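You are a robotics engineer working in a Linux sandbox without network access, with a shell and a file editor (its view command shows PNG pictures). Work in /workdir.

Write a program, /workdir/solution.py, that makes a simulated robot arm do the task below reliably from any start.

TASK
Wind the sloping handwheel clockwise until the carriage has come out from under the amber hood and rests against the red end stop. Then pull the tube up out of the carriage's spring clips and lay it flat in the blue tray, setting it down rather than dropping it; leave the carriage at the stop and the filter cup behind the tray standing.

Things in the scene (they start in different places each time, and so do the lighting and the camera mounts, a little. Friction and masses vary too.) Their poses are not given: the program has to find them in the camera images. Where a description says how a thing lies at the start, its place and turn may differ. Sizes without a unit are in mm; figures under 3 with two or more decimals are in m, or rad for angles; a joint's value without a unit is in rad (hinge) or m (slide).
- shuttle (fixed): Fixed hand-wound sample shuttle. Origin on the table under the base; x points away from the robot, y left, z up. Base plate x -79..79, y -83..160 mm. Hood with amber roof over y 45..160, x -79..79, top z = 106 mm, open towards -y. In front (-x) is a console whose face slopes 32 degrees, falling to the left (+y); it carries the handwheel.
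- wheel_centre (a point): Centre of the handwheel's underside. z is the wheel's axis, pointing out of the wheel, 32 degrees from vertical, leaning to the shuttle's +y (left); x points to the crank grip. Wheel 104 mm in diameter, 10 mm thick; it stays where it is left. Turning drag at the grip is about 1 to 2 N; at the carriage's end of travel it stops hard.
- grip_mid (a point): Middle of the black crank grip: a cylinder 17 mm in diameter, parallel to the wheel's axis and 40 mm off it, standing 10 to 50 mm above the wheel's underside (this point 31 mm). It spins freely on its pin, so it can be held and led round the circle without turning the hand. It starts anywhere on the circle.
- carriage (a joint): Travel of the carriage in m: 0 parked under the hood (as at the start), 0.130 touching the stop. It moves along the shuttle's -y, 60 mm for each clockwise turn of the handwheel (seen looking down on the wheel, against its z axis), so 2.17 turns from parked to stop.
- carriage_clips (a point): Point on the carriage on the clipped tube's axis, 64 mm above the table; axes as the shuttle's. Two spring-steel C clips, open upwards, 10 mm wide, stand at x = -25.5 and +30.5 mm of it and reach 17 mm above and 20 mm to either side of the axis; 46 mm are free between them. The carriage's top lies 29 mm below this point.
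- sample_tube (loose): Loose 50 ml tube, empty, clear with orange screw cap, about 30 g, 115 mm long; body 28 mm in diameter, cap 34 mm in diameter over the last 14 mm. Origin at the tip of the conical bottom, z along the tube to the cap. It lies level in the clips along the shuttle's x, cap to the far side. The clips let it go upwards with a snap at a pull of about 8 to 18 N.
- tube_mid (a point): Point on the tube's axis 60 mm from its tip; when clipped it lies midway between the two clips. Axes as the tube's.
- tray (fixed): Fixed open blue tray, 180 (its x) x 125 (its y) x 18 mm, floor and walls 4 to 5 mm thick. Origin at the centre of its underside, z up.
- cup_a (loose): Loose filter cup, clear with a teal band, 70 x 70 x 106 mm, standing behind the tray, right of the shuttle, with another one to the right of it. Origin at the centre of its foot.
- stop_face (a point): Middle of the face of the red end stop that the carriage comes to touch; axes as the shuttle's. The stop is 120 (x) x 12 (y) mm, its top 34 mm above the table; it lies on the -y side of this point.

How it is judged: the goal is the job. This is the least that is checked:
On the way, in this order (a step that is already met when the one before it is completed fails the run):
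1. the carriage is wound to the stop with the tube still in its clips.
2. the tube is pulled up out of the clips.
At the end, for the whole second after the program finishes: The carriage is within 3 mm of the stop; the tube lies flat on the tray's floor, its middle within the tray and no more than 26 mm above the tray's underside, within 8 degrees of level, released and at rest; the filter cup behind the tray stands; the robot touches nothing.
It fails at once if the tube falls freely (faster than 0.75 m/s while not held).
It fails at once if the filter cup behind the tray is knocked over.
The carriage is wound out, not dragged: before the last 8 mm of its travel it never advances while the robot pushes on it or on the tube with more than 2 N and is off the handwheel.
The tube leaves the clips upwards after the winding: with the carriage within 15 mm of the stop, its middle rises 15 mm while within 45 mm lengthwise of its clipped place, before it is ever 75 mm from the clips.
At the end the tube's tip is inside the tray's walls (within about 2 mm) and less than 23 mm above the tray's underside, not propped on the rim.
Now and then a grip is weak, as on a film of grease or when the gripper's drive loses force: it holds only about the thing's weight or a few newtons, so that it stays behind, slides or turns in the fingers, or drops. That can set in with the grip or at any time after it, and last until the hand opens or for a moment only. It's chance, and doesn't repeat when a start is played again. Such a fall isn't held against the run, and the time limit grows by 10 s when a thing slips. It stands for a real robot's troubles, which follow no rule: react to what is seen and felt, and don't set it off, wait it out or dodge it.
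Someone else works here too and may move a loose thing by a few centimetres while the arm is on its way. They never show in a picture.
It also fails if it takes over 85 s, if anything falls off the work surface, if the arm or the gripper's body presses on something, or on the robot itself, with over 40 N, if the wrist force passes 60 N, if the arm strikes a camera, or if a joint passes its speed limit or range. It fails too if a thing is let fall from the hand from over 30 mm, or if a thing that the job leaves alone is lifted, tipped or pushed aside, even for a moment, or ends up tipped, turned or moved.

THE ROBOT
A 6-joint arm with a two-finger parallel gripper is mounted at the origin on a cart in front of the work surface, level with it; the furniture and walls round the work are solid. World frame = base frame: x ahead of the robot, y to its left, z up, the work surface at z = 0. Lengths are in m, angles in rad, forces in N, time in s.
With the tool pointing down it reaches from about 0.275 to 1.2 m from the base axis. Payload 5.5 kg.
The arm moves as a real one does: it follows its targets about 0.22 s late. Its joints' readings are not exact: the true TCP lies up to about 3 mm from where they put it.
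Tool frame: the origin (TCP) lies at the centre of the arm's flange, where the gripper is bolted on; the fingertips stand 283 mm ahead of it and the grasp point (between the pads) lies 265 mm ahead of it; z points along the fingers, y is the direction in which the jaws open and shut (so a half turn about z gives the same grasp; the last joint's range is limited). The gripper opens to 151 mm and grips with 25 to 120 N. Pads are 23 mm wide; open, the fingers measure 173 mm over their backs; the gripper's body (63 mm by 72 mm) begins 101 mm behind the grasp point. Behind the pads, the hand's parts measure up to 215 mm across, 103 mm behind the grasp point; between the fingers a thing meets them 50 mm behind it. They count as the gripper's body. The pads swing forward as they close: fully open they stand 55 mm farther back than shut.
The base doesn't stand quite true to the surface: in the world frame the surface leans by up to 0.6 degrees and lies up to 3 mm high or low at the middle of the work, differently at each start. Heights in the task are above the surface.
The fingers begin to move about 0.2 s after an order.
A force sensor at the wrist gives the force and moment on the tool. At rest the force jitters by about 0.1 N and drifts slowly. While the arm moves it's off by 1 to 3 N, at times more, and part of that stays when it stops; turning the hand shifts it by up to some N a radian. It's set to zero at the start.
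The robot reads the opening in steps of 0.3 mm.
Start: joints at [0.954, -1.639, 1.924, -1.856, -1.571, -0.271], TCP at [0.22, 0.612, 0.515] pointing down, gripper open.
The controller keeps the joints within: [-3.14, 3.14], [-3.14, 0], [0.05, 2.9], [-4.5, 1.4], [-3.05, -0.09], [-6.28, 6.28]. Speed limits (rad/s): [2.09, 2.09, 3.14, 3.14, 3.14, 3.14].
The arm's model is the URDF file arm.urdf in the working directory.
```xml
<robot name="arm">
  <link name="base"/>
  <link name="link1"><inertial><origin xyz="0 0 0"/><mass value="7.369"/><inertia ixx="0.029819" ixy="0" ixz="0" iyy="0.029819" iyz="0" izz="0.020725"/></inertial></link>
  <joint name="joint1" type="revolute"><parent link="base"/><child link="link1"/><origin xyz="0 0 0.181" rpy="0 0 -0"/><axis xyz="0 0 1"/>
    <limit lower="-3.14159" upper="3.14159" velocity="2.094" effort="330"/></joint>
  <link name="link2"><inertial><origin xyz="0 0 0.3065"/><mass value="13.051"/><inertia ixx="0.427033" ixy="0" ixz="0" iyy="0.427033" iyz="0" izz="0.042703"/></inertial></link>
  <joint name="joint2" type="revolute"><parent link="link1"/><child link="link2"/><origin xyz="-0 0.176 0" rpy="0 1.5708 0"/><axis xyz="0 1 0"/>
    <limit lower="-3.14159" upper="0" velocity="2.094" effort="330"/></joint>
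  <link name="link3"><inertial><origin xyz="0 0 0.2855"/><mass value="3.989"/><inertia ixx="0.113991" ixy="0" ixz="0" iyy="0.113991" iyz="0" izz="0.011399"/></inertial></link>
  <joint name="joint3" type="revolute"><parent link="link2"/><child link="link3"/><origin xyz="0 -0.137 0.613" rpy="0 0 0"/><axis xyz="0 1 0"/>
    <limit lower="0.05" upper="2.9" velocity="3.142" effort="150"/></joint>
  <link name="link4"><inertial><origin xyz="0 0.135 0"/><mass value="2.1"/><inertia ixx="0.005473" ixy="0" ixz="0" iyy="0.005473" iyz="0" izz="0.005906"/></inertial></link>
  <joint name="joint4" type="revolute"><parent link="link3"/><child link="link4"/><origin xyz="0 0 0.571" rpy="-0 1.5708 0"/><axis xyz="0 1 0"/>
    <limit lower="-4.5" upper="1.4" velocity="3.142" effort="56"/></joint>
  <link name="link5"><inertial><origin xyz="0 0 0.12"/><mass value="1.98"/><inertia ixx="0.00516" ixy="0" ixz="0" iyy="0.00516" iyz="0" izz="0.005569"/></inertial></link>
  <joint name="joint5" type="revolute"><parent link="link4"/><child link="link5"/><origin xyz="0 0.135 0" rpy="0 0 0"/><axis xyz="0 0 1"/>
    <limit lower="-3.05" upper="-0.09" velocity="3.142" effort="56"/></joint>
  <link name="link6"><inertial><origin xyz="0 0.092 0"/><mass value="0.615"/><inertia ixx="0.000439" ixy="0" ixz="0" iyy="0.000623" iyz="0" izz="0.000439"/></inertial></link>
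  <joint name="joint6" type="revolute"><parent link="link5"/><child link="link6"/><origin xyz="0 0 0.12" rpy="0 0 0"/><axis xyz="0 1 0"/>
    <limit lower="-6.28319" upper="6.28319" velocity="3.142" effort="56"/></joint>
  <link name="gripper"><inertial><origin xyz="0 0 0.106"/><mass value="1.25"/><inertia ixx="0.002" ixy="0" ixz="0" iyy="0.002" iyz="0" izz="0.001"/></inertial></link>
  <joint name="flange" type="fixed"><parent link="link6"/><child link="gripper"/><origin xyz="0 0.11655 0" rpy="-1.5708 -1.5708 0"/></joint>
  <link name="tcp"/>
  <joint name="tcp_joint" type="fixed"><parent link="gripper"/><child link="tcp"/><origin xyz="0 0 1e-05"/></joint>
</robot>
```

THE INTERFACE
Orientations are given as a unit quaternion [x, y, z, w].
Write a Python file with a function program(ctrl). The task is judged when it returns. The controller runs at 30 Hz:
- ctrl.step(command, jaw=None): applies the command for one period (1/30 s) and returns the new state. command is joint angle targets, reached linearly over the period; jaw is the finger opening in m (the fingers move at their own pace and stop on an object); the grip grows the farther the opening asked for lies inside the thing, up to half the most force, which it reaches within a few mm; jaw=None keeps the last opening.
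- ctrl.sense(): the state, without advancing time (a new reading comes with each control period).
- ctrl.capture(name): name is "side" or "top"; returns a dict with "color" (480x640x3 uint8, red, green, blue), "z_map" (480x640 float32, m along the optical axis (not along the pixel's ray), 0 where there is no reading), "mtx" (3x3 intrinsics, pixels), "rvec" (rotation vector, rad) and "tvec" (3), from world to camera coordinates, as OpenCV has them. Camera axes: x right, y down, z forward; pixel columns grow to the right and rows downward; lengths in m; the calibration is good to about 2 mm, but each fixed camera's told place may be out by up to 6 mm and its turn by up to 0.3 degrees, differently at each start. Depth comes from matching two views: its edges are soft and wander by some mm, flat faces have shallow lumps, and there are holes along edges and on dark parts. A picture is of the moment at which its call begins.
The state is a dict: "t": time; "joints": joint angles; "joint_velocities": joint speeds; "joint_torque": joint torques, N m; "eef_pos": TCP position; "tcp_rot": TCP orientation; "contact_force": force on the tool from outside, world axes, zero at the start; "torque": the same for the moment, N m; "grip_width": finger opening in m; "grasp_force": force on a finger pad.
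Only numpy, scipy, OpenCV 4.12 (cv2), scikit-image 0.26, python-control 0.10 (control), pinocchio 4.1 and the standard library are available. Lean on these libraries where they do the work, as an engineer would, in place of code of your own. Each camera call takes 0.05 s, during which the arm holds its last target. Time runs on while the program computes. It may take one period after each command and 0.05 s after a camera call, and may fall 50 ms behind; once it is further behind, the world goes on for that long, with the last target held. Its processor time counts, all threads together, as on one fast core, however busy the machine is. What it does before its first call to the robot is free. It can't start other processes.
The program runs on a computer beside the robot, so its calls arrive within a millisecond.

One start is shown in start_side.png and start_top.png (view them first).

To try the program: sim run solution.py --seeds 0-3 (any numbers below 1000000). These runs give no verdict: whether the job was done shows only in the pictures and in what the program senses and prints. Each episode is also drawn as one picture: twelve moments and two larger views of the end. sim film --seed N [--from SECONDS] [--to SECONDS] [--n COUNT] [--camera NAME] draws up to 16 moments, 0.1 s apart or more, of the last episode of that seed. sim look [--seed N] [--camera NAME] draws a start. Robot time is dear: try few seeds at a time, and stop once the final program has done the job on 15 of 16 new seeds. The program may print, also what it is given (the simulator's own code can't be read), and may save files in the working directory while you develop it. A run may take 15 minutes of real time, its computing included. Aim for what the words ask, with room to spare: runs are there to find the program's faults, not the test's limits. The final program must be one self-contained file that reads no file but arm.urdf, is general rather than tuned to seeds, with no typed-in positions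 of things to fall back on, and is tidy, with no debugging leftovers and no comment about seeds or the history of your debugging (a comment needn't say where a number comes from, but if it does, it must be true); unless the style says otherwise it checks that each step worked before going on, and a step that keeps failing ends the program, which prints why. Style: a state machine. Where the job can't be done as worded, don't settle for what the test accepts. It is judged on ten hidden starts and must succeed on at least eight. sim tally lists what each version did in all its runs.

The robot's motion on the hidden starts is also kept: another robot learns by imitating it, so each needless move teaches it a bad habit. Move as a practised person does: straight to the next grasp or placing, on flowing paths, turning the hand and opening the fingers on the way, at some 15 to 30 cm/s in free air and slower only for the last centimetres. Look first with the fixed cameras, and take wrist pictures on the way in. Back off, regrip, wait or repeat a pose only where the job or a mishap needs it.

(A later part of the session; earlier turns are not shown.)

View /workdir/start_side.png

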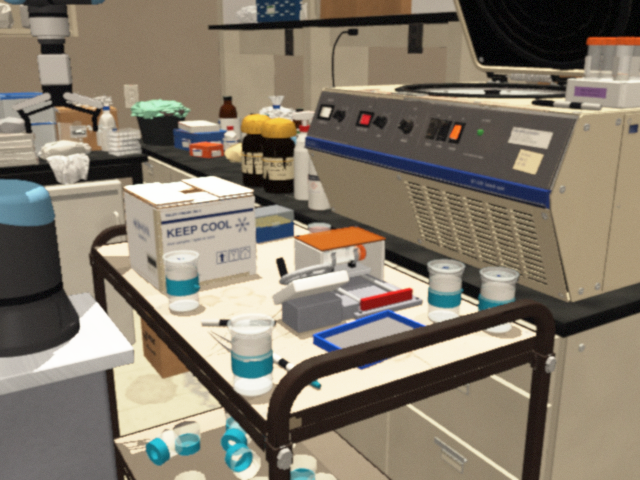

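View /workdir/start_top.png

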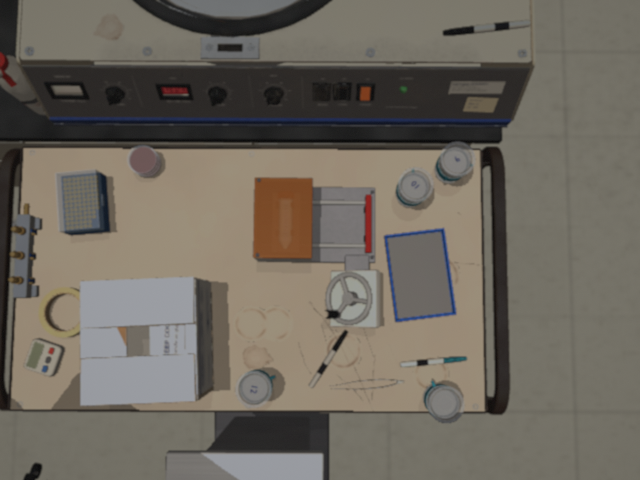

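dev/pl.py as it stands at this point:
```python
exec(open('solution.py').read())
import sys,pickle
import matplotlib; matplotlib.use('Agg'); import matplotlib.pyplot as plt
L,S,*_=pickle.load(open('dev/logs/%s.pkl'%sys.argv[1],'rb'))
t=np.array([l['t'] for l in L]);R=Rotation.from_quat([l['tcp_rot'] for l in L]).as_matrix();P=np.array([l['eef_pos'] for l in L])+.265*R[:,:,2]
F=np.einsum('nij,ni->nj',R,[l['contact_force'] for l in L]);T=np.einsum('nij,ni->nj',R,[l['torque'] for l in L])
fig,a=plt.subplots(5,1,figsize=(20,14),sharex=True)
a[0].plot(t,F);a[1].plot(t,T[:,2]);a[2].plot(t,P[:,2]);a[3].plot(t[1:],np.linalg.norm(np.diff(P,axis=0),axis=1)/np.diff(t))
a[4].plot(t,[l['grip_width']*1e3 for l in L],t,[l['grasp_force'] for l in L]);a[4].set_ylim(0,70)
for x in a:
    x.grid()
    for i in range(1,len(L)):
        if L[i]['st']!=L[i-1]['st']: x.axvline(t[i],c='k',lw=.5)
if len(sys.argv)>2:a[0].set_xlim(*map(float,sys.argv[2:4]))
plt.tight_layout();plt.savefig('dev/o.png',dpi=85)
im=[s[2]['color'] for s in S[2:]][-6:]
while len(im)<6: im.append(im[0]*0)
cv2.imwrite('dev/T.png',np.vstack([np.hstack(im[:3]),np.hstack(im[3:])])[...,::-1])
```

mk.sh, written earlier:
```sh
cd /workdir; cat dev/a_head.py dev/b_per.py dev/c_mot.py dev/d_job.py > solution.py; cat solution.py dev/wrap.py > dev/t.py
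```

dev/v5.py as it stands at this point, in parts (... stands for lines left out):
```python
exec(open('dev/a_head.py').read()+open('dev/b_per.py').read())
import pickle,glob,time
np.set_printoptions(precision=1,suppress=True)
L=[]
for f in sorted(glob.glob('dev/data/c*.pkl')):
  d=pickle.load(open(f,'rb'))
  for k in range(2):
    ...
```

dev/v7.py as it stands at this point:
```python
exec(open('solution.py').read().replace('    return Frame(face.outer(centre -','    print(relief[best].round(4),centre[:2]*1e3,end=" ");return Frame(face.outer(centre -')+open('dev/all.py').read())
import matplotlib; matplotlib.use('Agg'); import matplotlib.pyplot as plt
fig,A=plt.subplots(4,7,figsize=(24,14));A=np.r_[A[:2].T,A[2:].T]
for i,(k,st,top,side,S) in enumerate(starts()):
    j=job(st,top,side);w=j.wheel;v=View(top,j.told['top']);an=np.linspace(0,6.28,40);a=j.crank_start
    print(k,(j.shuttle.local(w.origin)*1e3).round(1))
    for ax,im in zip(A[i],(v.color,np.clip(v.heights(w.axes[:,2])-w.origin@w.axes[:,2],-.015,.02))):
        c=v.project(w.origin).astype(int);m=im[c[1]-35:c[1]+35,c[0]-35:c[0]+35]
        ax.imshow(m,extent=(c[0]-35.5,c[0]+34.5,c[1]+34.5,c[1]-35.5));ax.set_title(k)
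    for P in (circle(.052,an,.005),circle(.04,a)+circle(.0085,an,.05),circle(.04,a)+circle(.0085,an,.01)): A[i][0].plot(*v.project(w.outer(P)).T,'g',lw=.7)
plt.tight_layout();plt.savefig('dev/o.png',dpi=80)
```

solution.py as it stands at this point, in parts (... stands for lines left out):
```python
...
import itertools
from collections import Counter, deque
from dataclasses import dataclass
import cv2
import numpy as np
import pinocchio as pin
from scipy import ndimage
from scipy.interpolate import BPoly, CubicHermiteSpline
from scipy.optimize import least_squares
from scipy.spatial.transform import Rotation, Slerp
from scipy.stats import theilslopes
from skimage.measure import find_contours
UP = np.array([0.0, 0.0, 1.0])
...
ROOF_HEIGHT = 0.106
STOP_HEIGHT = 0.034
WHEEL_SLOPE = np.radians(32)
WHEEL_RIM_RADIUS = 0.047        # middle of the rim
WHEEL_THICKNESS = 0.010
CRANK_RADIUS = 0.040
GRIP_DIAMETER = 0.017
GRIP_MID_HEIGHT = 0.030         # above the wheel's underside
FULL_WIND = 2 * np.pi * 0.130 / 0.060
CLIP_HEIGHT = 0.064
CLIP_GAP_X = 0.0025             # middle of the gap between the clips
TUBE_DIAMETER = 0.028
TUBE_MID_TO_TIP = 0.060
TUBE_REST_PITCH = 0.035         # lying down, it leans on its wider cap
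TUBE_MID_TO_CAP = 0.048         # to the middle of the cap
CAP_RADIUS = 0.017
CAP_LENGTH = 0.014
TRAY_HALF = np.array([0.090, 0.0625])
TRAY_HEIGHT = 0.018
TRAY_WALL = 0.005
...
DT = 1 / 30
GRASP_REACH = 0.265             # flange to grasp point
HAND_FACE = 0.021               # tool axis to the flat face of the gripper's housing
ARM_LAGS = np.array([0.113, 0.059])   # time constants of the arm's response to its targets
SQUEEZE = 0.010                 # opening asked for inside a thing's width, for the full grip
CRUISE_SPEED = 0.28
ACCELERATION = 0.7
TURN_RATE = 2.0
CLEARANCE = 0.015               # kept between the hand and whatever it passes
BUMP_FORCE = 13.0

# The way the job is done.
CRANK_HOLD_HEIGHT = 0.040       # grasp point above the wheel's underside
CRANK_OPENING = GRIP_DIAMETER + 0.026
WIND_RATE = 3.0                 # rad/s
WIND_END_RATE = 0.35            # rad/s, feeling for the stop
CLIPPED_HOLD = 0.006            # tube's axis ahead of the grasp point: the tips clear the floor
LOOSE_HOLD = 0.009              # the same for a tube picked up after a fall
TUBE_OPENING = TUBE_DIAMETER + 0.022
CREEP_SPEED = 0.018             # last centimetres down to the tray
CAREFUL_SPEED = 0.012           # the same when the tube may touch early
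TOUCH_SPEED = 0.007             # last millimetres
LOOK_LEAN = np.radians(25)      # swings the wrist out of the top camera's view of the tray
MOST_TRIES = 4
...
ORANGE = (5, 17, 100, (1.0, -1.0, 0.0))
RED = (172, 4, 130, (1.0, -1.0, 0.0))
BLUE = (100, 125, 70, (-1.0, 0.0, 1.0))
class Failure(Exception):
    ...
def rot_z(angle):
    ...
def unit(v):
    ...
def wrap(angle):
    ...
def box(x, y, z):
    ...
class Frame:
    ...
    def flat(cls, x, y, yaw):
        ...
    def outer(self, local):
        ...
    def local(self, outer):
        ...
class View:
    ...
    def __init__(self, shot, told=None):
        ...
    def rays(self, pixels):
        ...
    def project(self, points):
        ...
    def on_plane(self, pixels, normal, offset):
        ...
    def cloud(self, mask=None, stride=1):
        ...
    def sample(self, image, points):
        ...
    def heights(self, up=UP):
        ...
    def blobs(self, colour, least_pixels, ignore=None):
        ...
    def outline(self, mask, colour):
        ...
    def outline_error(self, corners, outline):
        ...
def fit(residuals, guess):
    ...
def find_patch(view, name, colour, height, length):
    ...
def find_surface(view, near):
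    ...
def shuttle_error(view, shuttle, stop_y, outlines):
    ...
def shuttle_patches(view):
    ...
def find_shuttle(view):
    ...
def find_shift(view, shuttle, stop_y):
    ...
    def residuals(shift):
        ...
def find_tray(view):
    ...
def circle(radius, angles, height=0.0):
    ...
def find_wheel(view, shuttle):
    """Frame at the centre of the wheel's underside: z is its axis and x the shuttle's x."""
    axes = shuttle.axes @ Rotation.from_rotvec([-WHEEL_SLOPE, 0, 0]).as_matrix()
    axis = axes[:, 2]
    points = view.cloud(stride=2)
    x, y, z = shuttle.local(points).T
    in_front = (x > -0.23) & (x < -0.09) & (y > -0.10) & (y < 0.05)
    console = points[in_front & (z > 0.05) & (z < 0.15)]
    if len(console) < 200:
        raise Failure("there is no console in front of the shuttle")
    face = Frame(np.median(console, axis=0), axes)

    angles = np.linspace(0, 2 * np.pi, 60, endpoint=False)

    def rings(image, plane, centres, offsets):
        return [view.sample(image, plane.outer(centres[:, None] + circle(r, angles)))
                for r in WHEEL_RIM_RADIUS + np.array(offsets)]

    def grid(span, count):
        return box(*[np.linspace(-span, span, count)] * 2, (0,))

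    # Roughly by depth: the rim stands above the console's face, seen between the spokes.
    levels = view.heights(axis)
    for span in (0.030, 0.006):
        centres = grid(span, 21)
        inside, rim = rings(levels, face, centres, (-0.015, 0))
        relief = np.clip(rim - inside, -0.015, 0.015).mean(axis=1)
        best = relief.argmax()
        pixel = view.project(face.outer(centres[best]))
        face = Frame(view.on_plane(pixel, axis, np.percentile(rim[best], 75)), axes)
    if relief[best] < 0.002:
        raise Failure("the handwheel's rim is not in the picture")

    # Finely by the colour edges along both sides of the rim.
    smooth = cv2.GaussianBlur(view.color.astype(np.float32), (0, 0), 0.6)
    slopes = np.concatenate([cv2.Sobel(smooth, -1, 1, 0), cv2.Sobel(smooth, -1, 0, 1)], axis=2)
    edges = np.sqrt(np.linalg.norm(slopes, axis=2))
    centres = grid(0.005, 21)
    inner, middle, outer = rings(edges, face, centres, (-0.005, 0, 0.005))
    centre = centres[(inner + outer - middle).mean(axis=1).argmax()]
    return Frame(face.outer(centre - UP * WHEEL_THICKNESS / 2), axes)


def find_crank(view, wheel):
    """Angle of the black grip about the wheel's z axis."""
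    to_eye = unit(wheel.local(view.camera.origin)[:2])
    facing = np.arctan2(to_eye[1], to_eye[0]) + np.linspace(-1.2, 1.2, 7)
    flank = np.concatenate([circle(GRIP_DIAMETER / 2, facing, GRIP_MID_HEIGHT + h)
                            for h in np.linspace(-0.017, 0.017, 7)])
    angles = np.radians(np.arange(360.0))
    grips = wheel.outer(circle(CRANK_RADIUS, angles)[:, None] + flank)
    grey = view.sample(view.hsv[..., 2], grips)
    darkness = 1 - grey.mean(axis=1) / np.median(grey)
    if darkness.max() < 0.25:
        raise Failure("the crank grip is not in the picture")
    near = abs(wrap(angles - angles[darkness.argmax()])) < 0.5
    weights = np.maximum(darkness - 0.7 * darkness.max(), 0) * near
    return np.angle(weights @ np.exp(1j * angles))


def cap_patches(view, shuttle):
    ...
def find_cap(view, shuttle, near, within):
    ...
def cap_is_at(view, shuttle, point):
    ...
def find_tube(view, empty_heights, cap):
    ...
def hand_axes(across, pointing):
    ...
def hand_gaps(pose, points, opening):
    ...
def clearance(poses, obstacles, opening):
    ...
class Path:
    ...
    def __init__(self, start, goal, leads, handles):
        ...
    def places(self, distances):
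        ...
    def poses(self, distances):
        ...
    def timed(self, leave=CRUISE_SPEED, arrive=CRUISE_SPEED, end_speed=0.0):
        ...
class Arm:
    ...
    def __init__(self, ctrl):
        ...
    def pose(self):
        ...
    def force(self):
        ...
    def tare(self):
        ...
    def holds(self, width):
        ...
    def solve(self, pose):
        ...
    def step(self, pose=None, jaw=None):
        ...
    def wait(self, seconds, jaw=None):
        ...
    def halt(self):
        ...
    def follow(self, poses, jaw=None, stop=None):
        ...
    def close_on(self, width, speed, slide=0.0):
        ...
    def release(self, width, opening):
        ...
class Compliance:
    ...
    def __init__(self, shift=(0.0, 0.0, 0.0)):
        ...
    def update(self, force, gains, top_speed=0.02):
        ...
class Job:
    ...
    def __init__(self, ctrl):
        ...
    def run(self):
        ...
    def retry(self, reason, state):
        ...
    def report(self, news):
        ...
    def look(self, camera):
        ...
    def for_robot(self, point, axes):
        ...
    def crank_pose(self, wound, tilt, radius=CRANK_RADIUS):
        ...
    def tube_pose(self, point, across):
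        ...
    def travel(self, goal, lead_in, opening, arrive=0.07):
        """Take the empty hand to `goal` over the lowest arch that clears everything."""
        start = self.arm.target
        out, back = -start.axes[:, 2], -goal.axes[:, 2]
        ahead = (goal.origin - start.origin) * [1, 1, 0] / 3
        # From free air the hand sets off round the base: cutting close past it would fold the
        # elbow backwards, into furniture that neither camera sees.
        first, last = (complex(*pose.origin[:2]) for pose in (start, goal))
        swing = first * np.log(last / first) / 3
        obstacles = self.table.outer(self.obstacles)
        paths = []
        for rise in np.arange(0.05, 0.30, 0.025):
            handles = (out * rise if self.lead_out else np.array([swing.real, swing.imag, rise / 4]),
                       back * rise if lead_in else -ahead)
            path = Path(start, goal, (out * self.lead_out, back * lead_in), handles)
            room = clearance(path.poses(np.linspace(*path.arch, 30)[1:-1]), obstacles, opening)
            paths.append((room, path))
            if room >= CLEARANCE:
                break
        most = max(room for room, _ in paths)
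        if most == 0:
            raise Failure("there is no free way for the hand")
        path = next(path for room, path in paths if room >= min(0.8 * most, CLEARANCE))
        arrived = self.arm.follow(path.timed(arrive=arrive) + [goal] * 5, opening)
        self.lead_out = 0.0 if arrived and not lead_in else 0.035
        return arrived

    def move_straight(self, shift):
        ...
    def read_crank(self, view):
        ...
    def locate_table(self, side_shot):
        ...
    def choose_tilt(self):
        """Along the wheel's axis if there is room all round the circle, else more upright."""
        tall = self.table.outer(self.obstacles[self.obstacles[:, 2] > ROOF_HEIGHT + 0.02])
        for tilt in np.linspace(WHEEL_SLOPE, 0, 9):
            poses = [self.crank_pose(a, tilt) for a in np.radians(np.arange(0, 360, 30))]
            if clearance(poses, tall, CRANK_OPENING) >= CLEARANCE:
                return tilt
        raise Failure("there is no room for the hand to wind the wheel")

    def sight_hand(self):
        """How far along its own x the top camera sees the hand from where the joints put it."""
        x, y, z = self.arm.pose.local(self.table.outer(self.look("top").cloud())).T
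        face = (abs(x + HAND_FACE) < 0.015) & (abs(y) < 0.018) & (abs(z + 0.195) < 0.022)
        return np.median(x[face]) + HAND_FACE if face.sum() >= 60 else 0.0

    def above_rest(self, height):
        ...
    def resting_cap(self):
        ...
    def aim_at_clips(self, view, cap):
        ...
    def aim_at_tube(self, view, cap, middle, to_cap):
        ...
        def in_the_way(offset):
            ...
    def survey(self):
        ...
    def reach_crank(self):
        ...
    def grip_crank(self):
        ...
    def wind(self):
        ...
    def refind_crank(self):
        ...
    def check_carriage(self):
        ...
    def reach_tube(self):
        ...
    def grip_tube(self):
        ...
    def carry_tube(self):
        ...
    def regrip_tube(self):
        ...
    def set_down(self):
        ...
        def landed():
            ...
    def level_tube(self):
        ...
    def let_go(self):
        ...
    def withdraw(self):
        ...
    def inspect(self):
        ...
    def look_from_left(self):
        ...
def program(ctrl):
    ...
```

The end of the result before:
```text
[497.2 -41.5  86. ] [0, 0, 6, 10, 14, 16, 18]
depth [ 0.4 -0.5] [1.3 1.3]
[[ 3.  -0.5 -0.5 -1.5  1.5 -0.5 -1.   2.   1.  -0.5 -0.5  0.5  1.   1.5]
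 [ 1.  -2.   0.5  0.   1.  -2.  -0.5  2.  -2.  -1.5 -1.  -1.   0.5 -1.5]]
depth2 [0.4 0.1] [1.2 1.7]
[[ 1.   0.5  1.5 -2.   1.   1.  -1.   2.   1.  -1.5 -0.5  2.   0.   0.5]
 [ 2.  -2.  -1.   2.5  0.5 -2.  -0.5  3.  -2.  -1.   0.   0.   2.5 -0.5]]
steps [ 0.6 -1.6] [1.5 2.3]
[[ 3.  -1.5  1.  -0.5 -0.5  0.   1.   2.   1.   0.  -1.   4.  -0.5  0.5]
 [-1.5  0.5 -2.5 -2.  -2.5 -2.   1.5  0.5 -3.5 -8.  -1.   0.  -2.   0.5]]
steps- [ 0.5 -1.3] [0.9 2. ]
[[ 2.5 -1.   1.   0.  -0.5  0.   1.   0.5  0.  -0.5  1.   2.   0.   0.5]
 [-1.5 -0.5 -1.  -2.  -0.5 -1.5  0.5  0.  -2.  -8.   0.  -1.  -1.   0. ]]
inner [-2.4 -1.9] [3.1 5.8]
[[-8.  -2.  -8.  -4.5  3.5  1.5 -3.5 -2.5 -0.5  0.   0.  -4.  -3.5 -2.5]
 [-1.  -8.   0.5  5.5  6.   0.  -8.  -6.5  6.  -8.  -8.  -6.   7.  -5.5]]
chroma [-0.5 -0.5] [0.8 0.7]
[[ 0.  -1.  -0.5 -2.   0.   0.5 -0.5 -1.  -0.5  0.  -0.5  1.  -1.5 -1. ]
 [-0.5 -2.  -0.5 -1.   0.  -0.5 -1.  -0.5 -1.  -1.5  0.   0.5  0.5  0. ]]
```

```bash
cd /workdir; python3 - <<'E'
exec(open('dev/ed.py').read())
between('dev/b_per.py','    # Finely by the colour edges','def find_crank','''    # Finely by tint, which shadows hardly change: it steps alike all round each edge of the rim.
    tint = np.log(cv2.GaussianBlur(view.color.astype(np.float32), (0, 0), 0.6) + 5)
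    tint -= tint.mean(axis=2, keepdims=True)
    centres = grid(0.004, 17)
    samples = np.array([rings(channel, face, centres, (-0.008, -0.002, 0.002, 0.008))
                        for channel in np.moveaxis(tint, 2, 0)])
    steps = np.clip(samples[:, 1::2] - samples[:, ::2], -0.03, 0.03).mean(axis=3)
    centre = centres[np.linalg.norm(steps, axis=0).sum(axis=0).argmax()]
    return Frame(face.outer(centre - UP * WHEEL_THICKNESS / 2), axes)


''')
between('dev/d_job.py','        for tilt in np.linspace(WHEEL_SLOPE','    def sight_hand','''        angles = np.radians(np.arange(0, 360, 30))
        rooms = {tilt: clearance([self.crank_pose(a, tilt) for a in angles], tall, CRANK_OPENING)
                 for tilt in WHEEL_SLOPE - np.radians(np.arange(0, 37, 4))}
        if max(rooms.values()) < 0.003:
            raise Failure("there is no room for the hand to wind the wheel")
        enough = min(0.8 * max(rooms.values()), CLEARANCE)
        return max(tilt for tilt, room in rooms.items() if room >= enough)

''')
between('dev/d_job.py','        # From free air the hand','        obstacles = self.table','''        # From free air the hand swings wide of the base: passing close would fold the elbow
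        # backwards, into furniture that neither camera sees.
        first, last = (complex(*pose.origin[:2]) for pose in (start, goal))
        swing = first * 0.5j * np.angle(last / first) + first * np.log(abs(last / first)) / 3
''')
E
sh dev/mk.sh; cat > dev/v9.py <<'E'
exec(open('solution.py').read()+open('dev/all.py').read())
import matplotlib; matplotlib.use('Agg'); import matplotlib.pyplot as plt
np.set_printoptions(precision=1,suppress=True)
fig,A=plt.subplots(1,2,figsize=(18,9))
for k,st,top,side,S in starts():
    Q=[];j=job(st,top,side,Q);P=[];T=[];step=j.arm.step
    def rec(pose=None,jaw=None): step(pose,jaw);T.append(pose)
    j.arm.step=rec;j.reach_crank();E=[]
    for q in Q: pin.forwardKinematics(j.arm.model,j.arm.data,q);E.append(j.arm.data.oMi[2].act(np.array([0,0,.613])))
    P=np.array([t.origin for t in T]);A[0].plot(-P[:,1],P[:,0]);A[1].plot(-P[:,1],P[:,2])
    end=''
    if S and S[-1][0]=='top' and S[-1][1]['t']>19:
        j.wound=FULL_WIND;j.read_crank(View(S[-1][2],j.told['top']));end=round(j.wound*9.549,1)
    print(k,j.shuttle.local(j.wheel.origin)*1e3,np.degrees(j.tilt).round(),'elbow',np.min(E,0)[0].round(3),'t',round(len(Q)/30,1),'room',round(1e3*clearance(T[:-25:2],j.table.outer(j.obstacles),CRANK_OPENING)),end)
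for a in A:a.set_aspect(1);a.grid()
plt.tight_layout();plt.savefig('dev/o.png',dpi=80)
E
python3 dev/v9.py
```

View /workdir/dev/o.png

```text
6181 [-155.2  -28.    86.7] 32.0 elbow -0.201 t 3.9 room 23 130.0
6271 [-156.2  -29.2   86.3] 12.0 elbow -0.175 t 3.8 room 22 130.3
6306 [-155.5  -28.    87.2] 32.0 elbow -0.168 t 3.9 room 14 130.0
6384 [-157.1  -28.3   85.6] 20.0 elbow -0.168 t 3.7 room 19 130.3
6442 [-154.9  -27.2   84.5] 24.0 elbow -0.168 t 3.7 room 17 130.0
6488 [-154.8  -27.9   84. ] 32.0 elbow -0.168 t 4.2 room 14 129.6
6546 [-155.5  -28.1   84.9] 0.0 elbow -0.168 t 3.7 room 21 129.7
6553 [-155.9  -28.1   86.1] 32.0 elbow -0.168 t 4.2 room 34 130.2
6554 [-155.7  -28.2   86.8] 32.0 elbow -0.168 t 4.0 room 22 129.6
6624 [-155.1  -28.9   87.1] 28.0 elbow -0.168 t 3.7 room 21 130.0
6720 [-155.1  -27.3   84.5] 24.0 elbow -0.168 t 3.8 room 26 130.2
c6 [-154.   -27.4   84.5] 32.0 elbow -0.235 t 4.4 room 18 
c7 [-156.1  -27.    85.4] 32.0 elbow -0.168 t 4.2 room 28 
c8 [-156.2  -27.7   86.5] 32.0 elbow -0.168 t 3.9 room 21
```

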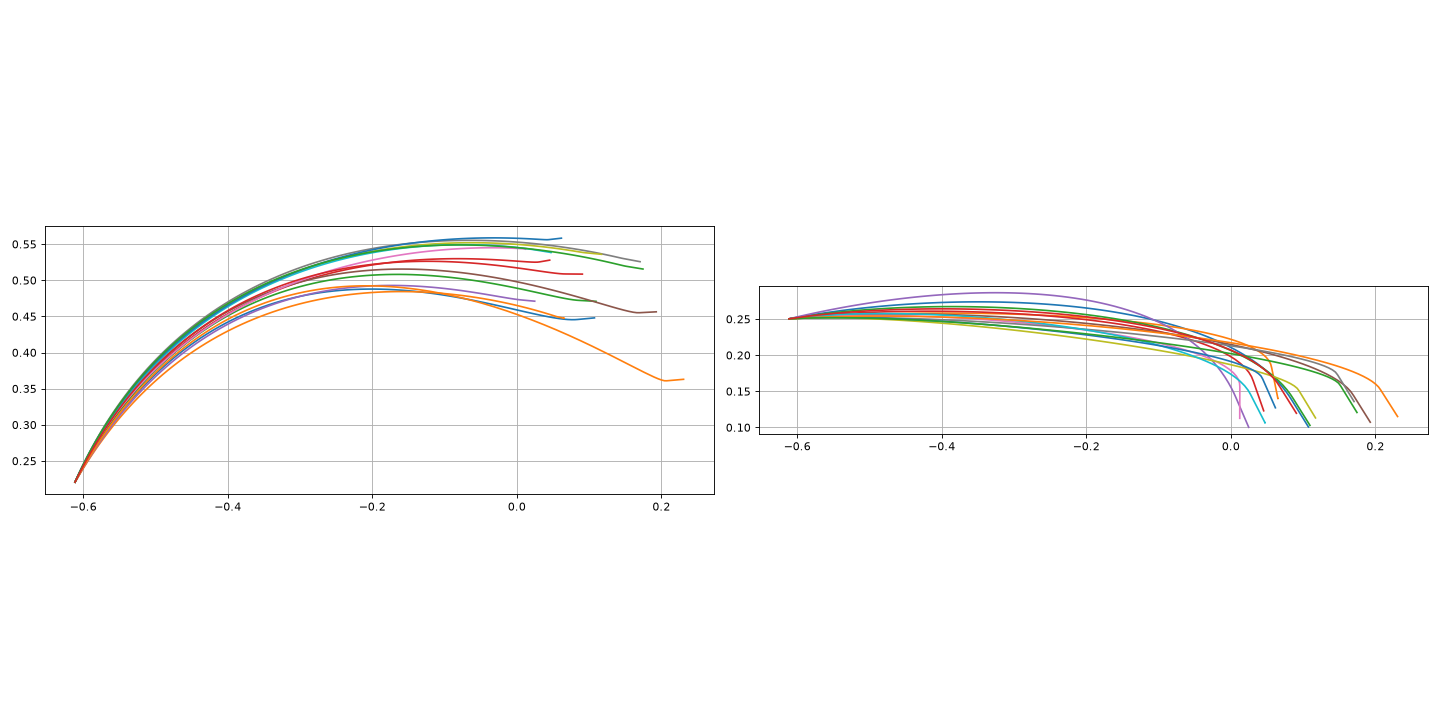

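```bash
cd /workdir; python3 - <<'E'
exec(open('dev/ed.py').read())
sub('dev/a_head.py',[("CLEARANCE = 0.015               # kept between the hand and whatever it passes\n","PASSING_ROOM = 0.025            # kept, if it can be had, between the hand and what it passes\n"),
("WIND_RATE =","WINDING_ROOM = 0.015            # kept round the hand while it winds\nWIND_RATE =")])
sub('dev/d_job.py',[("max(rooms.values()), CLEARANCE)","max(rooms.values()), WINDING_ROOM)"),("CLEARANCE","PASSING_ROOM"),("np.linspace(*path.arch, 30)","np.linspace(*path.arch, 10 + int(path.length / 0.02))"),
("            room = clearance(path.poses(np.linspace(*path.arch, 10 + int(path.length / 0.02))[1:-1]), obstacles, opening)\n","            marks = np.linspace(*path.arch, 8 + int(path.length / 0.02))[1:-1]\n            room = clearance(path.poses(marks), obstacles, opening)\n")])
E
sh dev/mk.sh; awk 'length>100{print FILENAME": "FNR}' solution.py; python3 dev/v9.py | cut -c1-90; sim run dev/t.py --seeds 100;  sim run dev/t.py --seeds 107
```

```text
solution.py: 647
6181 [-155.2  -28.    86.7] 32.0 elbow -0.206 t 3.9 room 32 130.0
6271 [-156.2  -29.2   86.3] 12.0 elbow -0.179 t 3.8 room 32 130.3
6306 [-155.5  -28.    87.2] 32.0 elbow -0.168 t 4.0 room 31 130.0
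6384 [-157.1  -28.3   85.6] 20.0 elbow -0.168 t 3.7 room 29 130.3
6442 [-154.9  -27.2   84.5] 24.0 elbow -0.168 t 3.7 room 22 130.0
6488 [-154.8  -27.9   84. ] 32.0 elbow -0.168 t 4.2 room 33 129.6
6546 [-155.5  -28.1   84.9] 0.0 elbow -0.168 t 3.7 room 32 129.7
6553 [-155.9  -28.1   86.1] 32.0 elbow -0.168 t 4.2 room 34 130.2
6554 [-155.7  -28.2   86.8] 32.0 elbow -0.168 t 4.0 room 29 129.6
6624 [-155.1  -28.9   87.1] 28.0 elbow -0.168 t 3.8 room 24 130.0
6720 [-155.1  -27.3   84.5] 24.0 elbow -0.168 t 3.8 room 26 130.2
c6 [-154.   -27.4   84.5] 32.0 elbow -0.243 t 4.4 room 27 
c7 [-156.1  -27.    85.4] 32.0 elbow -0.168 t 4.2 room 28 
c8 [-156.2  -27.7   86.5] 32.0 elbow -0.168 t 3.9 room 30 
seed 100: ran (22.86 s, 0.47 s of it while the program computed)
  peaks (forces smoothed over 0.04 s; joint_speed as a share of its limit): {'wrist_N': 13.67, 'joint_speed': 0.62}
  printed:
    key 6546 tilt 0.0 wheel [-155.5  -28.1   84.9] side-top [  5.5  20.4 -10.7] z [-1.7, -12.4]
    slide [0. 0. 0.]
    corr [ 1.5  0.  -0. ] left -0.02
    tube give [0.  0.2 0.3] w 0.024458999999999998 to_mid 1.5 y 30.5
    touch 0.4
    21.3 s: done: the tube lies 2 mm from the tray's centre, the carriage reads 129.7 of 130 mm
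    tube [-0.6  1.9 21.5] [0.99, -0.03, 0.17] carriage short mm 0.3
    survey 0.0/0N | reach_crank 4.0/2N | grip_crank 5.3/8N | wind 12.0/15N | check_carriage 12.0/0N | reach_tube 14.3/2N | grip_tube 15.8/8N | carry_tube 17.2/11N | set_down 19.2/10N | let_go 19.7/12N | withdraw 21.0/4N | inspect 21.3/1N | weak []
seed 100 drawn, picture: /workdir/pics/film_35_100.png
1 run
seed 107: ran (23.85 s, 0.43 s of it while the program computed)
  peaks (forces smoothed over 0.04 s; joint_speed as a share of its limit): {'wrist_N': 18.83, 'joint_speed': 0.48}
  printed:
    key 5579 tilt 32.0 wheel [-154.   -27.4   84.5] side-top [-5.6  9.5 -4.8] z [0.7, -4.1]
    slide [ 0.  -3.9  0.7]
    corr [ 1.2 -0.  -0. ] left -0.07
    tube give [0.  3.4 0.4] w 0.024458999999999998 to_mid 0.9 y 30.4
    touch -1.2
    22.4 s: done: the tube lies 1 mm from the tray's centre, the carriage reads 130.1 of 130 mm
    tube [-0.5  0.8 21.6] [1.0, -0.04, 0.04] carriage short mm -0.1
    survey 0.0/0N | reach_crank 4.8/2N | grip_crank 6.0/19N | wind 12.8/21N | check_carriage 12.8/0N | reach_tube 15.1/3N | grip_tube 16.6/12N | carry_tube 18.0/13N | set_down 20.3/9N | let_go 20.7/10N | withdraw 22.0/3N | inspect 22.4/1N | weak []
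seed 107 drawn, picture: /workdir/pics/film_36_107.png
1 run
```

```bash
cd /workdir; sed -n 647p solution.py; python3 dev/pl.py 5579
```

View /workdir/dev/o.png

```text
            handles = (out * rise if self.lead_out else np.array([swing.real, swing.imag, rise / 4]),
```

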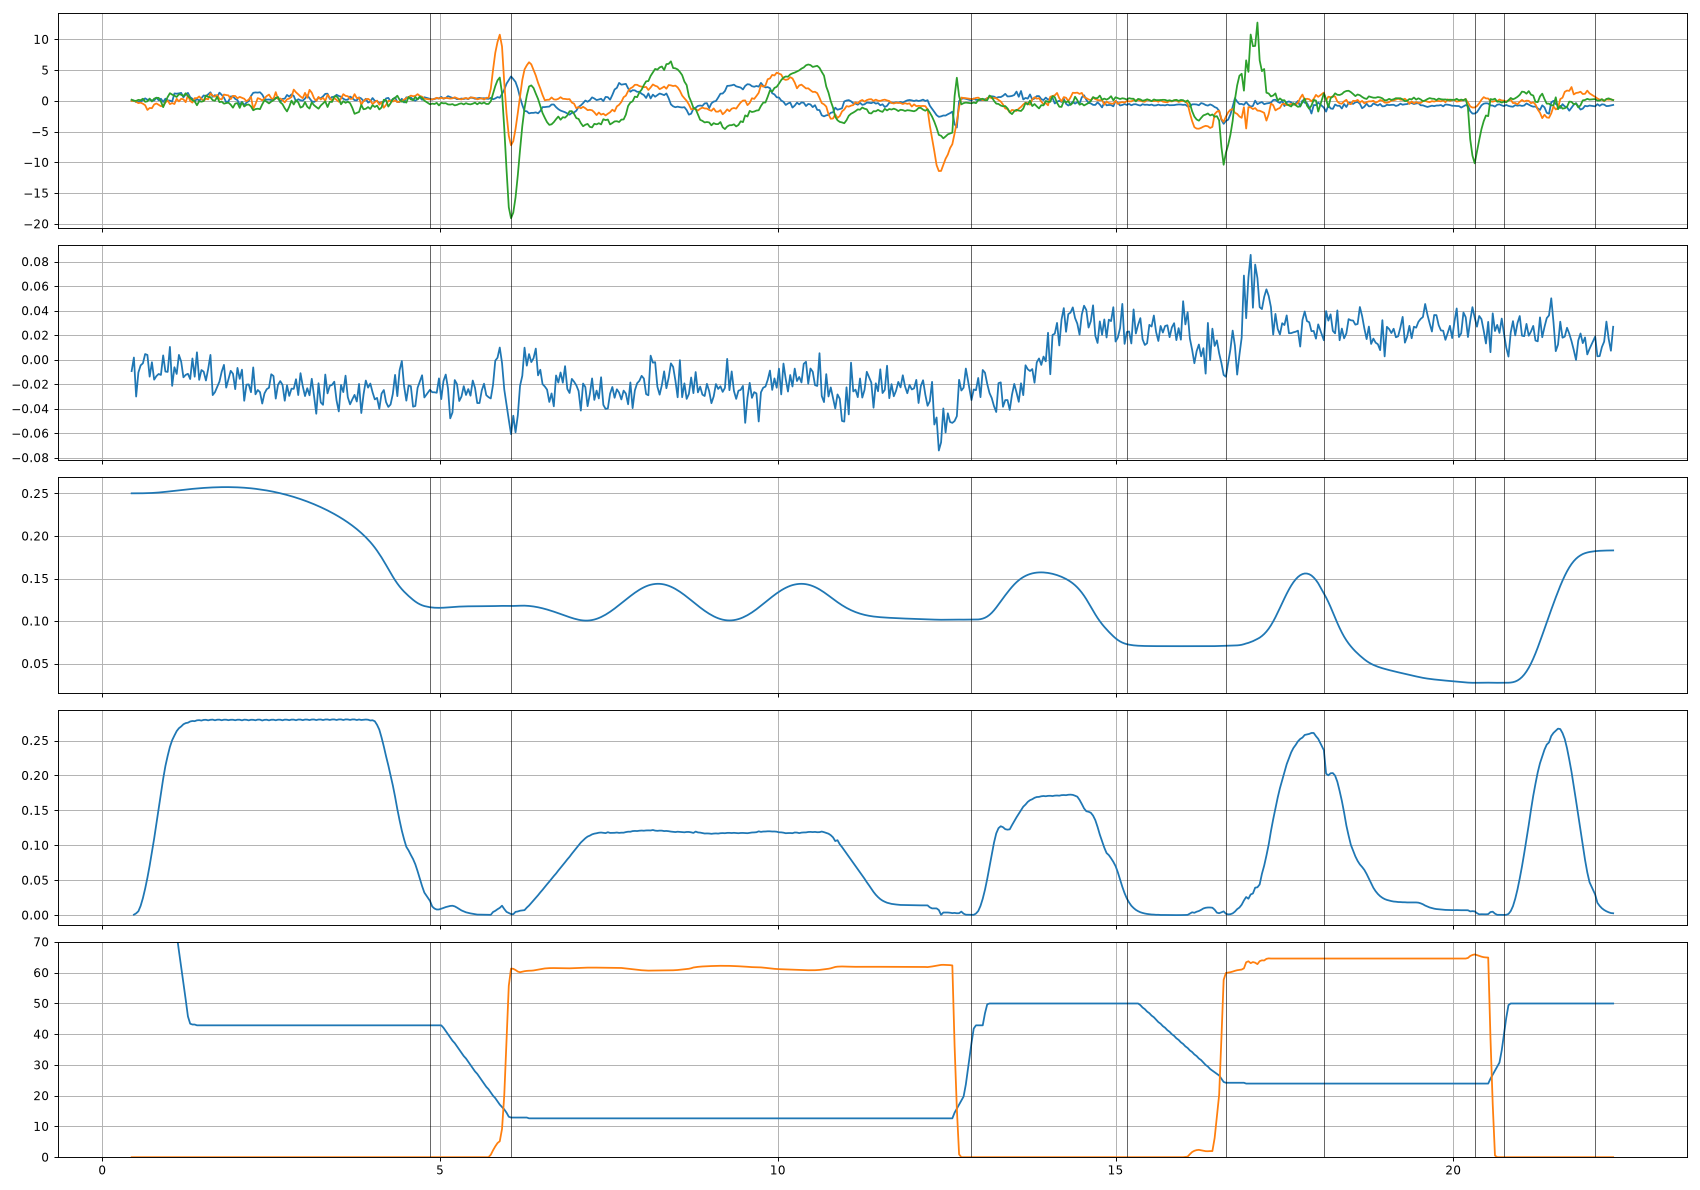

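```bash
cd /workdir; python3 - <<'E'
exec(open('dev/ed.py').read())
sub('dev/d_job.py',[('''            handles = (out * rise if self.lead_out else np.array([swing.real, swing.imag, rise / 4]),
''','''            wide = np.array([swing.real, swing.imag, rise / 4])
            handles = (out * rise if self.lead_out else wide,
''')])
E
sh dev/mk.sh; sim run solution.py --seeds 200-207 | grep -v drawn
```

```text
seed 200: ran (23.77 s, 0.48 s of it while the program computed)
  peaks (forces smoothed over 0.04 s; joint_speed as a share of its limit): {'wrist_N': 11.35, 'joint_speed': 0.45}
  printed:
    22.3 s: done: the tube lies 1 mm from the tray's centre, the carriage reads 130.4 of 130 mm
seed 201: ran (23.14 s, 0.29 s of it while the program computed)
  peaks (forces smoothed over 0.04 s; joint_speed as a share of its limit): {'wrist_N': 13.36, 'joint_speed': 0.45}
  printed:
    21.8 s: done: the tube lies 2 mm from the tray's centre, the carriage reads 130.0 of 130 mm
seed 202: ran (23.43 s, 0.38 s of it while the program computed)
  peaks (forces smoothed over 0.04 s; joint_speed as a share of its limit): {'wrist_N': 11.26, 'joint_speed': 0.48}
  printed:
    22.0 s: done: the tube lies 3 mm from the tray's centre, the carriage reads 130.1 of 130 mm
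seed 203: ran (22.67 s, 0.39 s of it while the program computed)
  peaks (forces smoothed over 0.04 s; joint_speed as a share of its limit): {'wrist_N': 13.76, 'joint_speed': 0.43}; upsets: ['cup_a was moved 23 mm at 14.1 s']
  printed:
    21.3 s: done: the tube lies 1 mm from the tray's centre, the carriage reads 129.7 of 130 mm
seed 204: ran (23.22 s, 0.13 s of it while the program computed)
  peaks (forces smoothed over 0.04 s; joint_speed as a share of its limit): {'wrist_N': 26.34, 'joint_speed': 0.44}
  printed:
    21.9 s: done: the tube lies 2 mm from the tray's centre, the carriage reads 130.7 of 130 mm
seed 205: ran (23.47 s, 0.45 s of it while the program computed)
  peaks (forces smoothed over 0.04 s; joint_speed as a share of its limit): {'wrist_N': 22.07, 'joint_speed': 0.44}; upsets: ['cup_a was moved 21 mm at 14.1 s']
  printed:
    22.0 s: done: the tube lies 1 mm from the tray's centre, the carriage reads 130.0 of 130 mm
seed 206: ran (23.64 s, 0.29 s of it while the program computed)
  peaks (forces smoothed over 0.04 s; joint_speed as a share of its limit): {'wrist_N': 12.89, 'joint_speed': 0.47}; upsets: ['cup_a was moved 22 mm at 14.5 s']
  printed:
    22.3 s: done: the tube lies 1 mm from the tray's centre, the carriage reads 130.0 of 130 mm
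seed 207: ran (23.86 s, 0.24 s of it while the program computed)
  peaks (forces smoothed over 0.04 s; joint_speed as a share of its limit): {'wrist_N': 12.75, 'joint_speed': 0.51}; upsets: ['cup_a was moved 16 mm at 4.1 s']
  printed:
    22.4 s: done: the tube lies 1 mm from the tray's centre, the carriage reads 130.3 of 130 mm
8 run
```

```bash
cd /workdir; sim run solution.py --seeds 208-215 | grep -v drawn; python3 - <<'E'
import cv2,numpy as np,glob
L=[cv2.imread(sorted(glob.glob(f'pics/film_*_{s}.png'))[-1])[775:1075,140:500] for s in range(200,216)]
cv2.imwrite('dev/T.png',cv2.resize(np.vstack([np.hstack(L[i:i+4]) for i in range(0,16,4)]),None,fx=1.25,fy=1.25))
E
```

View /workdir/dev/T.png

```text
seed 208: ran (23.31 s, 0.69 s of it while the program computed)
  peaks (forces smoothed over 0.04 s; joint_speed as a share of its limit): {'wrist_N': 12.71, 'joint_speed': 0.43}
  printed:
    22.0 s: done: the tube lies 1 mm from the tray's centre, the carriage reads 129.9 of 130 mm
seed 209: ran (23.78 s, 0.53 s of it while the program computed)
  peaks (forces smoothed over 0.04 s; joint_speed as a share of its limit): {'wrist_N': 13.84, 'joint_speed': 0.46}
  printed:
    22.4 s: done: the tube lies 5 mm from the tray's centre, the carriage reads 130.3 of 130 mm
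seed 210: ran (24.8 s, 0.98 s of it while the program computed)
  peaks (forces smoothed over 0.04 s; joint_speed as a share of its limit): {'wrist_N': 17.76, 'joint_speed': 0.49}; upsets: ['cup_a was moved 23 mm at 15.6 s']
  printed:
    23.4 s: done: the tube lies 5 mm from the tray's centre, the carriage reads 129.8 of 130 mm
seed 211: ran (24.37 s, 0.98 s of it while the program computed)
  peaks (forces smoothed over 0.04 s; joint_speed as a share of its limit): {'wrist_N': 11.4, 'joint_speed': 0.44}; upsets: ['cup_a was moved 22 mm at 19.0 s']
  printed:
    23.0 s: done: the tube lies 2 mm from the tray's centre, the carriage reads 130.5 of 130 mm
seed 212: ran (23.22 s, 0.53 s of it while the program computed)
  peaks (forces smoothed over 0.04 s; joint_speed as a share of its limit): {'wrist_N': 21.65, 'joint_speed': 0.43}
  printed:
    21.9 s: done: the tube lies 2 mm from the tray's centre, the carriage reads 130.3 of 130 mm
seed 213: ran (23.52 s, 0.3 s of it while the program computed)
  peaks (forces smoothed over 0.04 s; joint_speed as a share of its limit): {'wrist_N': 25.68, 'joint_speed': 0.44}
  printed:
    22.2 s: done: the tube lies 1 mm from the tray's centre, the carriage reads 130.0 of 130 mm
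seed 214: ran (23.38 s, 0.3 s of it while the program computed)
  peaks (forces smoothed over 0.04 s; joint_speed as a share of its limit): {'wrist_N': 11.78, 'joint_speed': 0.48}; upsets: ['cup_a was moved 24 mm at 13.6 s']
  printed:
    21.9 s: done: the tube lies 1 mm from the tray's centre, the carriage reads 130.0 of 130 mm
seed 215: ran (23.61 s, 0.46 s of it while the program computed)
  peaks (forces smoothed over 0.04 s; joint_speed as a share of its limit): {'wrist_N': 17.2, 'joint_speed': 0.48}; upsets: ['cup_a was moved 25 mm at 14.3 s']
  printed:
    22.3 s: done: the tube lies 1 mm from the tray's centre, the carriage reads 130.1 of 130 mm
8 run
```

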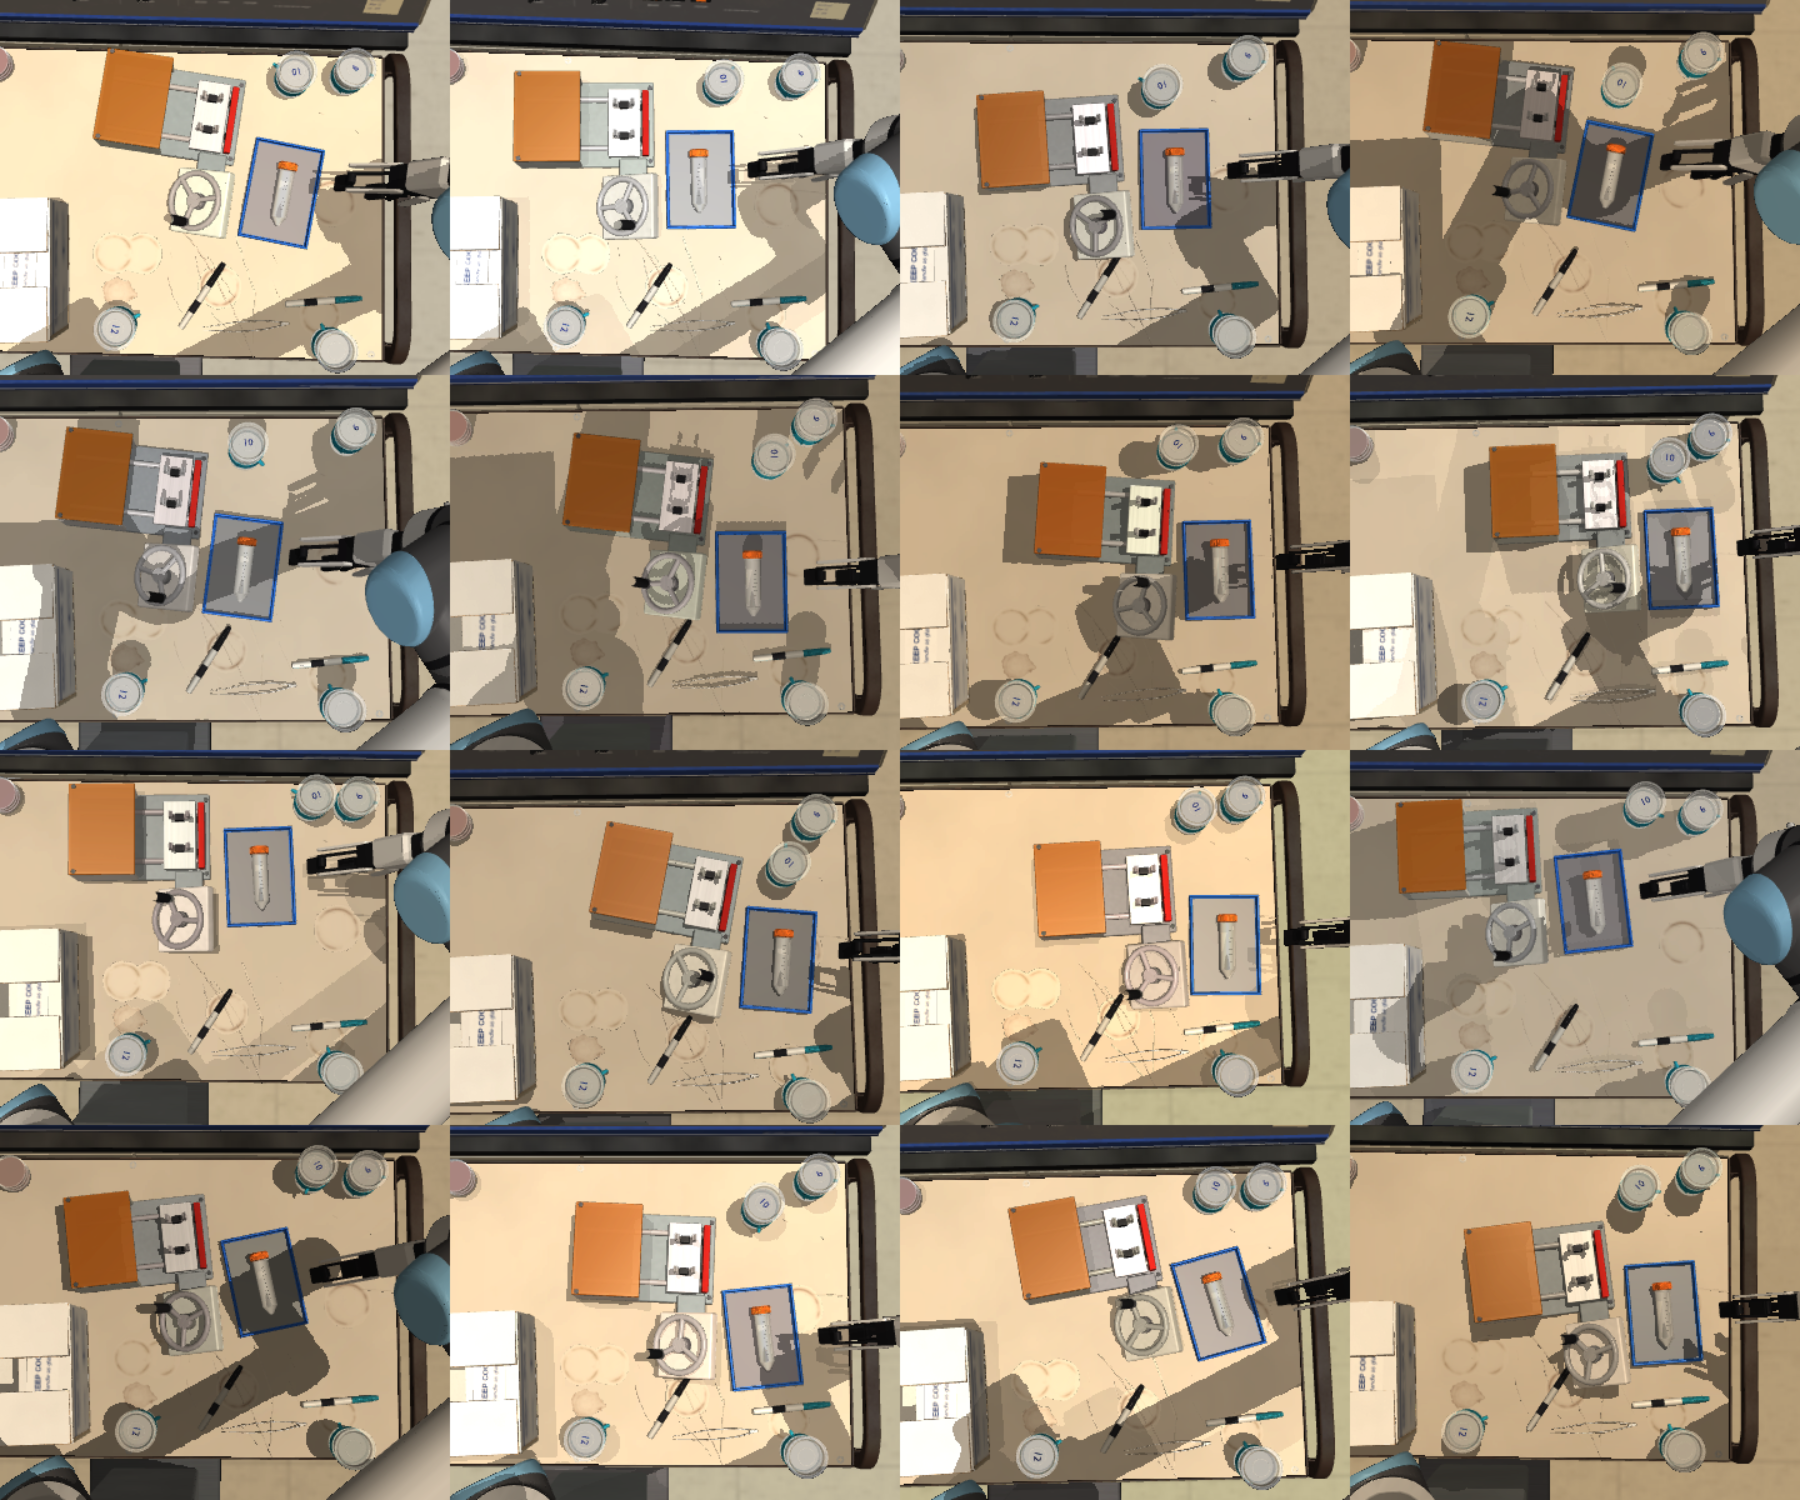

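```bash
cd /workdir; sim tally | tail -25; sed -n 1,85p solution.py; grep -n -i "seed\|debug\|pickle\|open(" solution.py; wc -l solution.py
```

```text
versions 1-5: 17 runs
version 6, dev/tB.py: 1 runs, on seeds 0; peak wrist force 63 N, highest fall 0 mm
version 7, dev/tA.py: 1 runs, on seeds 6; peak wrist force 22 N, highest fall 0 mm
version 8, dev/tB.py: 1 runs, on seeds 0; peak wrist force 52 N, highest fall 6 mm
version 9, dev/tA.py: 1 runs, on seeds 7; peak wrist force 12 N, highest fall 0 mm
version 10, dev/tC.py: 1 runs, on seeds 8; peak wrist force 13 N, highest fall 1 mm
version 11, dev/tD.py: 1 runs, on seeds 2; peak wrist force 11 N, highest fall 0 mm
version 12, dev/tB.py: 1 runs, on seeds 9; peak wrist force 13 N, highest fall 6 mm
version 13, dev/tB.py: 1 runs, on seeds 9; peak wrist force 13 N, highest fall 5 mm
version 14, solution.py: 8 runs, on seeds 100-107; peak wrist force 17 N, highest fall 0 mm
version 15, dev/tE.py: 1 runs, on seeds 100; peak wrist force 16 N, highest fall 0 mm
version 16, dev/t.py: 2 runs, on seeds 100,107; peak wrist force 19 N, highest fall 0 mm
version 17, solution.py as it stands: 16 runs, on seeds 200-215; peak wrist force 26 N, highest fall 0 mm
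"""Wind the sample shuttle out to its stop, then move the tube from its clips to the tray.

The job runs as a state machine (class Job). Things are located in the top picture, in a
"table frame" whose z = 0 is the work surface; where that frame lies for the robot is
taken from both cameras, then corrected by a sight of the hand and by the feel of the crank.
"""
import itertools
from collections import Counter, deque
from dataclasses import dataclass

import cv2
import numpy as np
import pinocchio as pin
from scipy import ndimage
from scipy.interpolate import BPoly, CubicHermiteSpline
from scipy.optimize import least_squares
from scipy.spatial.transform import Rotation, Slerp
from scipy.stats import theilslopes
from skimage.measure import find_contours

UP = np.array([0.0, 0.0, 1.0])

# Shapes of the things (m, rad).
ROOF_HEIGHT = 0.106
STOP_HEIGHT = 0.034
WHEEL_SLOPE = np.radians(32)
WHEEL_RIM_RADIUS = 0.047        # middle of the rim
WHEEL_THICKNESS = 0.010
CRANK_RADIUS = 0.040
GRIP_DIAMETER = 0.017
GRIP_MID_HEIGHT = 0.030         # above the wheel's underside
FULL_WIND = 2 * np.pi * 0.130 / 0.060
CLIP_HEIGHT = 0.064
CLIP_GAP_X = 0.0025             # middle of the gap between the clips
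TUBE_DIAMETER = 0.028
TUBE_MID_TO_TIP = 0.060
TUBE_REST_PITCH = 0.035         # lying down, it leans on its wider cap
TUBE_MID_TO_CAP = 0.048         # to the middle of the cap
CAP_RADIUS = 0.017
CAP_LENGTH = 0.014
TRAY_HALF = np.array([0.090, 0.0625])
TRAY_HEIGHT = 0.018
TRAY_WALL = 0.005

# The robot.
DT = 1 / 30
GRASP_REACH = 0.265             # flange to grasp point
HAND_FACE = 0.021               # tool axis to the flat face of the gripper's housing
ARM_LAGS = np.array([0.113, 0.059])   # time constants of the arm's response to its targets
SQUEEZE = 0.010                 # opening asked for inside a thing's width, for the full grip
CRUISE_SPEED = 0.28
ACCELERATION = 0.7
TURN_RATE = 2.0
PASSING_ROOM = 0.025            # kept, if it can be had, between the hand and what it passes
BUMP_FORCE = 13.0

# The way the job is done.
CRANK_HOLD_HEIGHT = 0.040       # grasp point above the wheel's underside
CRANK_OPENING = GRIP_DIAMETER + 0.026
WINDING_ROOM = 0.015            # kept round the hand while it winds
WIND_RATE = 3.0                 # rad/s
WIND_END_RATE = 0.35            # rad/s, feeling for the stop
CLIPPED_HOLD = 0.006            # tube's axis ahead of the grasp point: the tips clear the floor
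LOOSE_HOLD = 0.009              # the same for a tube picked up after a fall
TUBE_OPENING = TUBE_DIAMETER + 0.022
CREEP_SPEED = 0.018             # last centimetres down to the tray
CAREFUL_SPEED = 0.012           # the same when the tube may touch early
TOUCH_SPEED = 0.007             # last millimetres
LOOK_LEAN = np.radians(25)      # swings the wrist out of the top camera's view of the tray
MOST_TRIES = 4

# Colours: OpenCV hue from, hue to, least saturation, RGB weights that bring out the outline.
ORANGE = (5, 17, 100, (1.0, -1.0, 0.0))
RED = (172, 4, 130, (1.0, -1.0, 0.0))
BLUE = (100, 125, 70, (-1.0, 0.0, 1.0))


class Failure(Exception):
    """A step cannot be completed; the message says why."""


def rot_z(angle):
    c, s = np.cos(angle), np.sin(angle)
    return np.array([[c, -s, 0.0], [s, c, 0.0], [0.0, 0.0, 1.0]])

1001 solution.py
```

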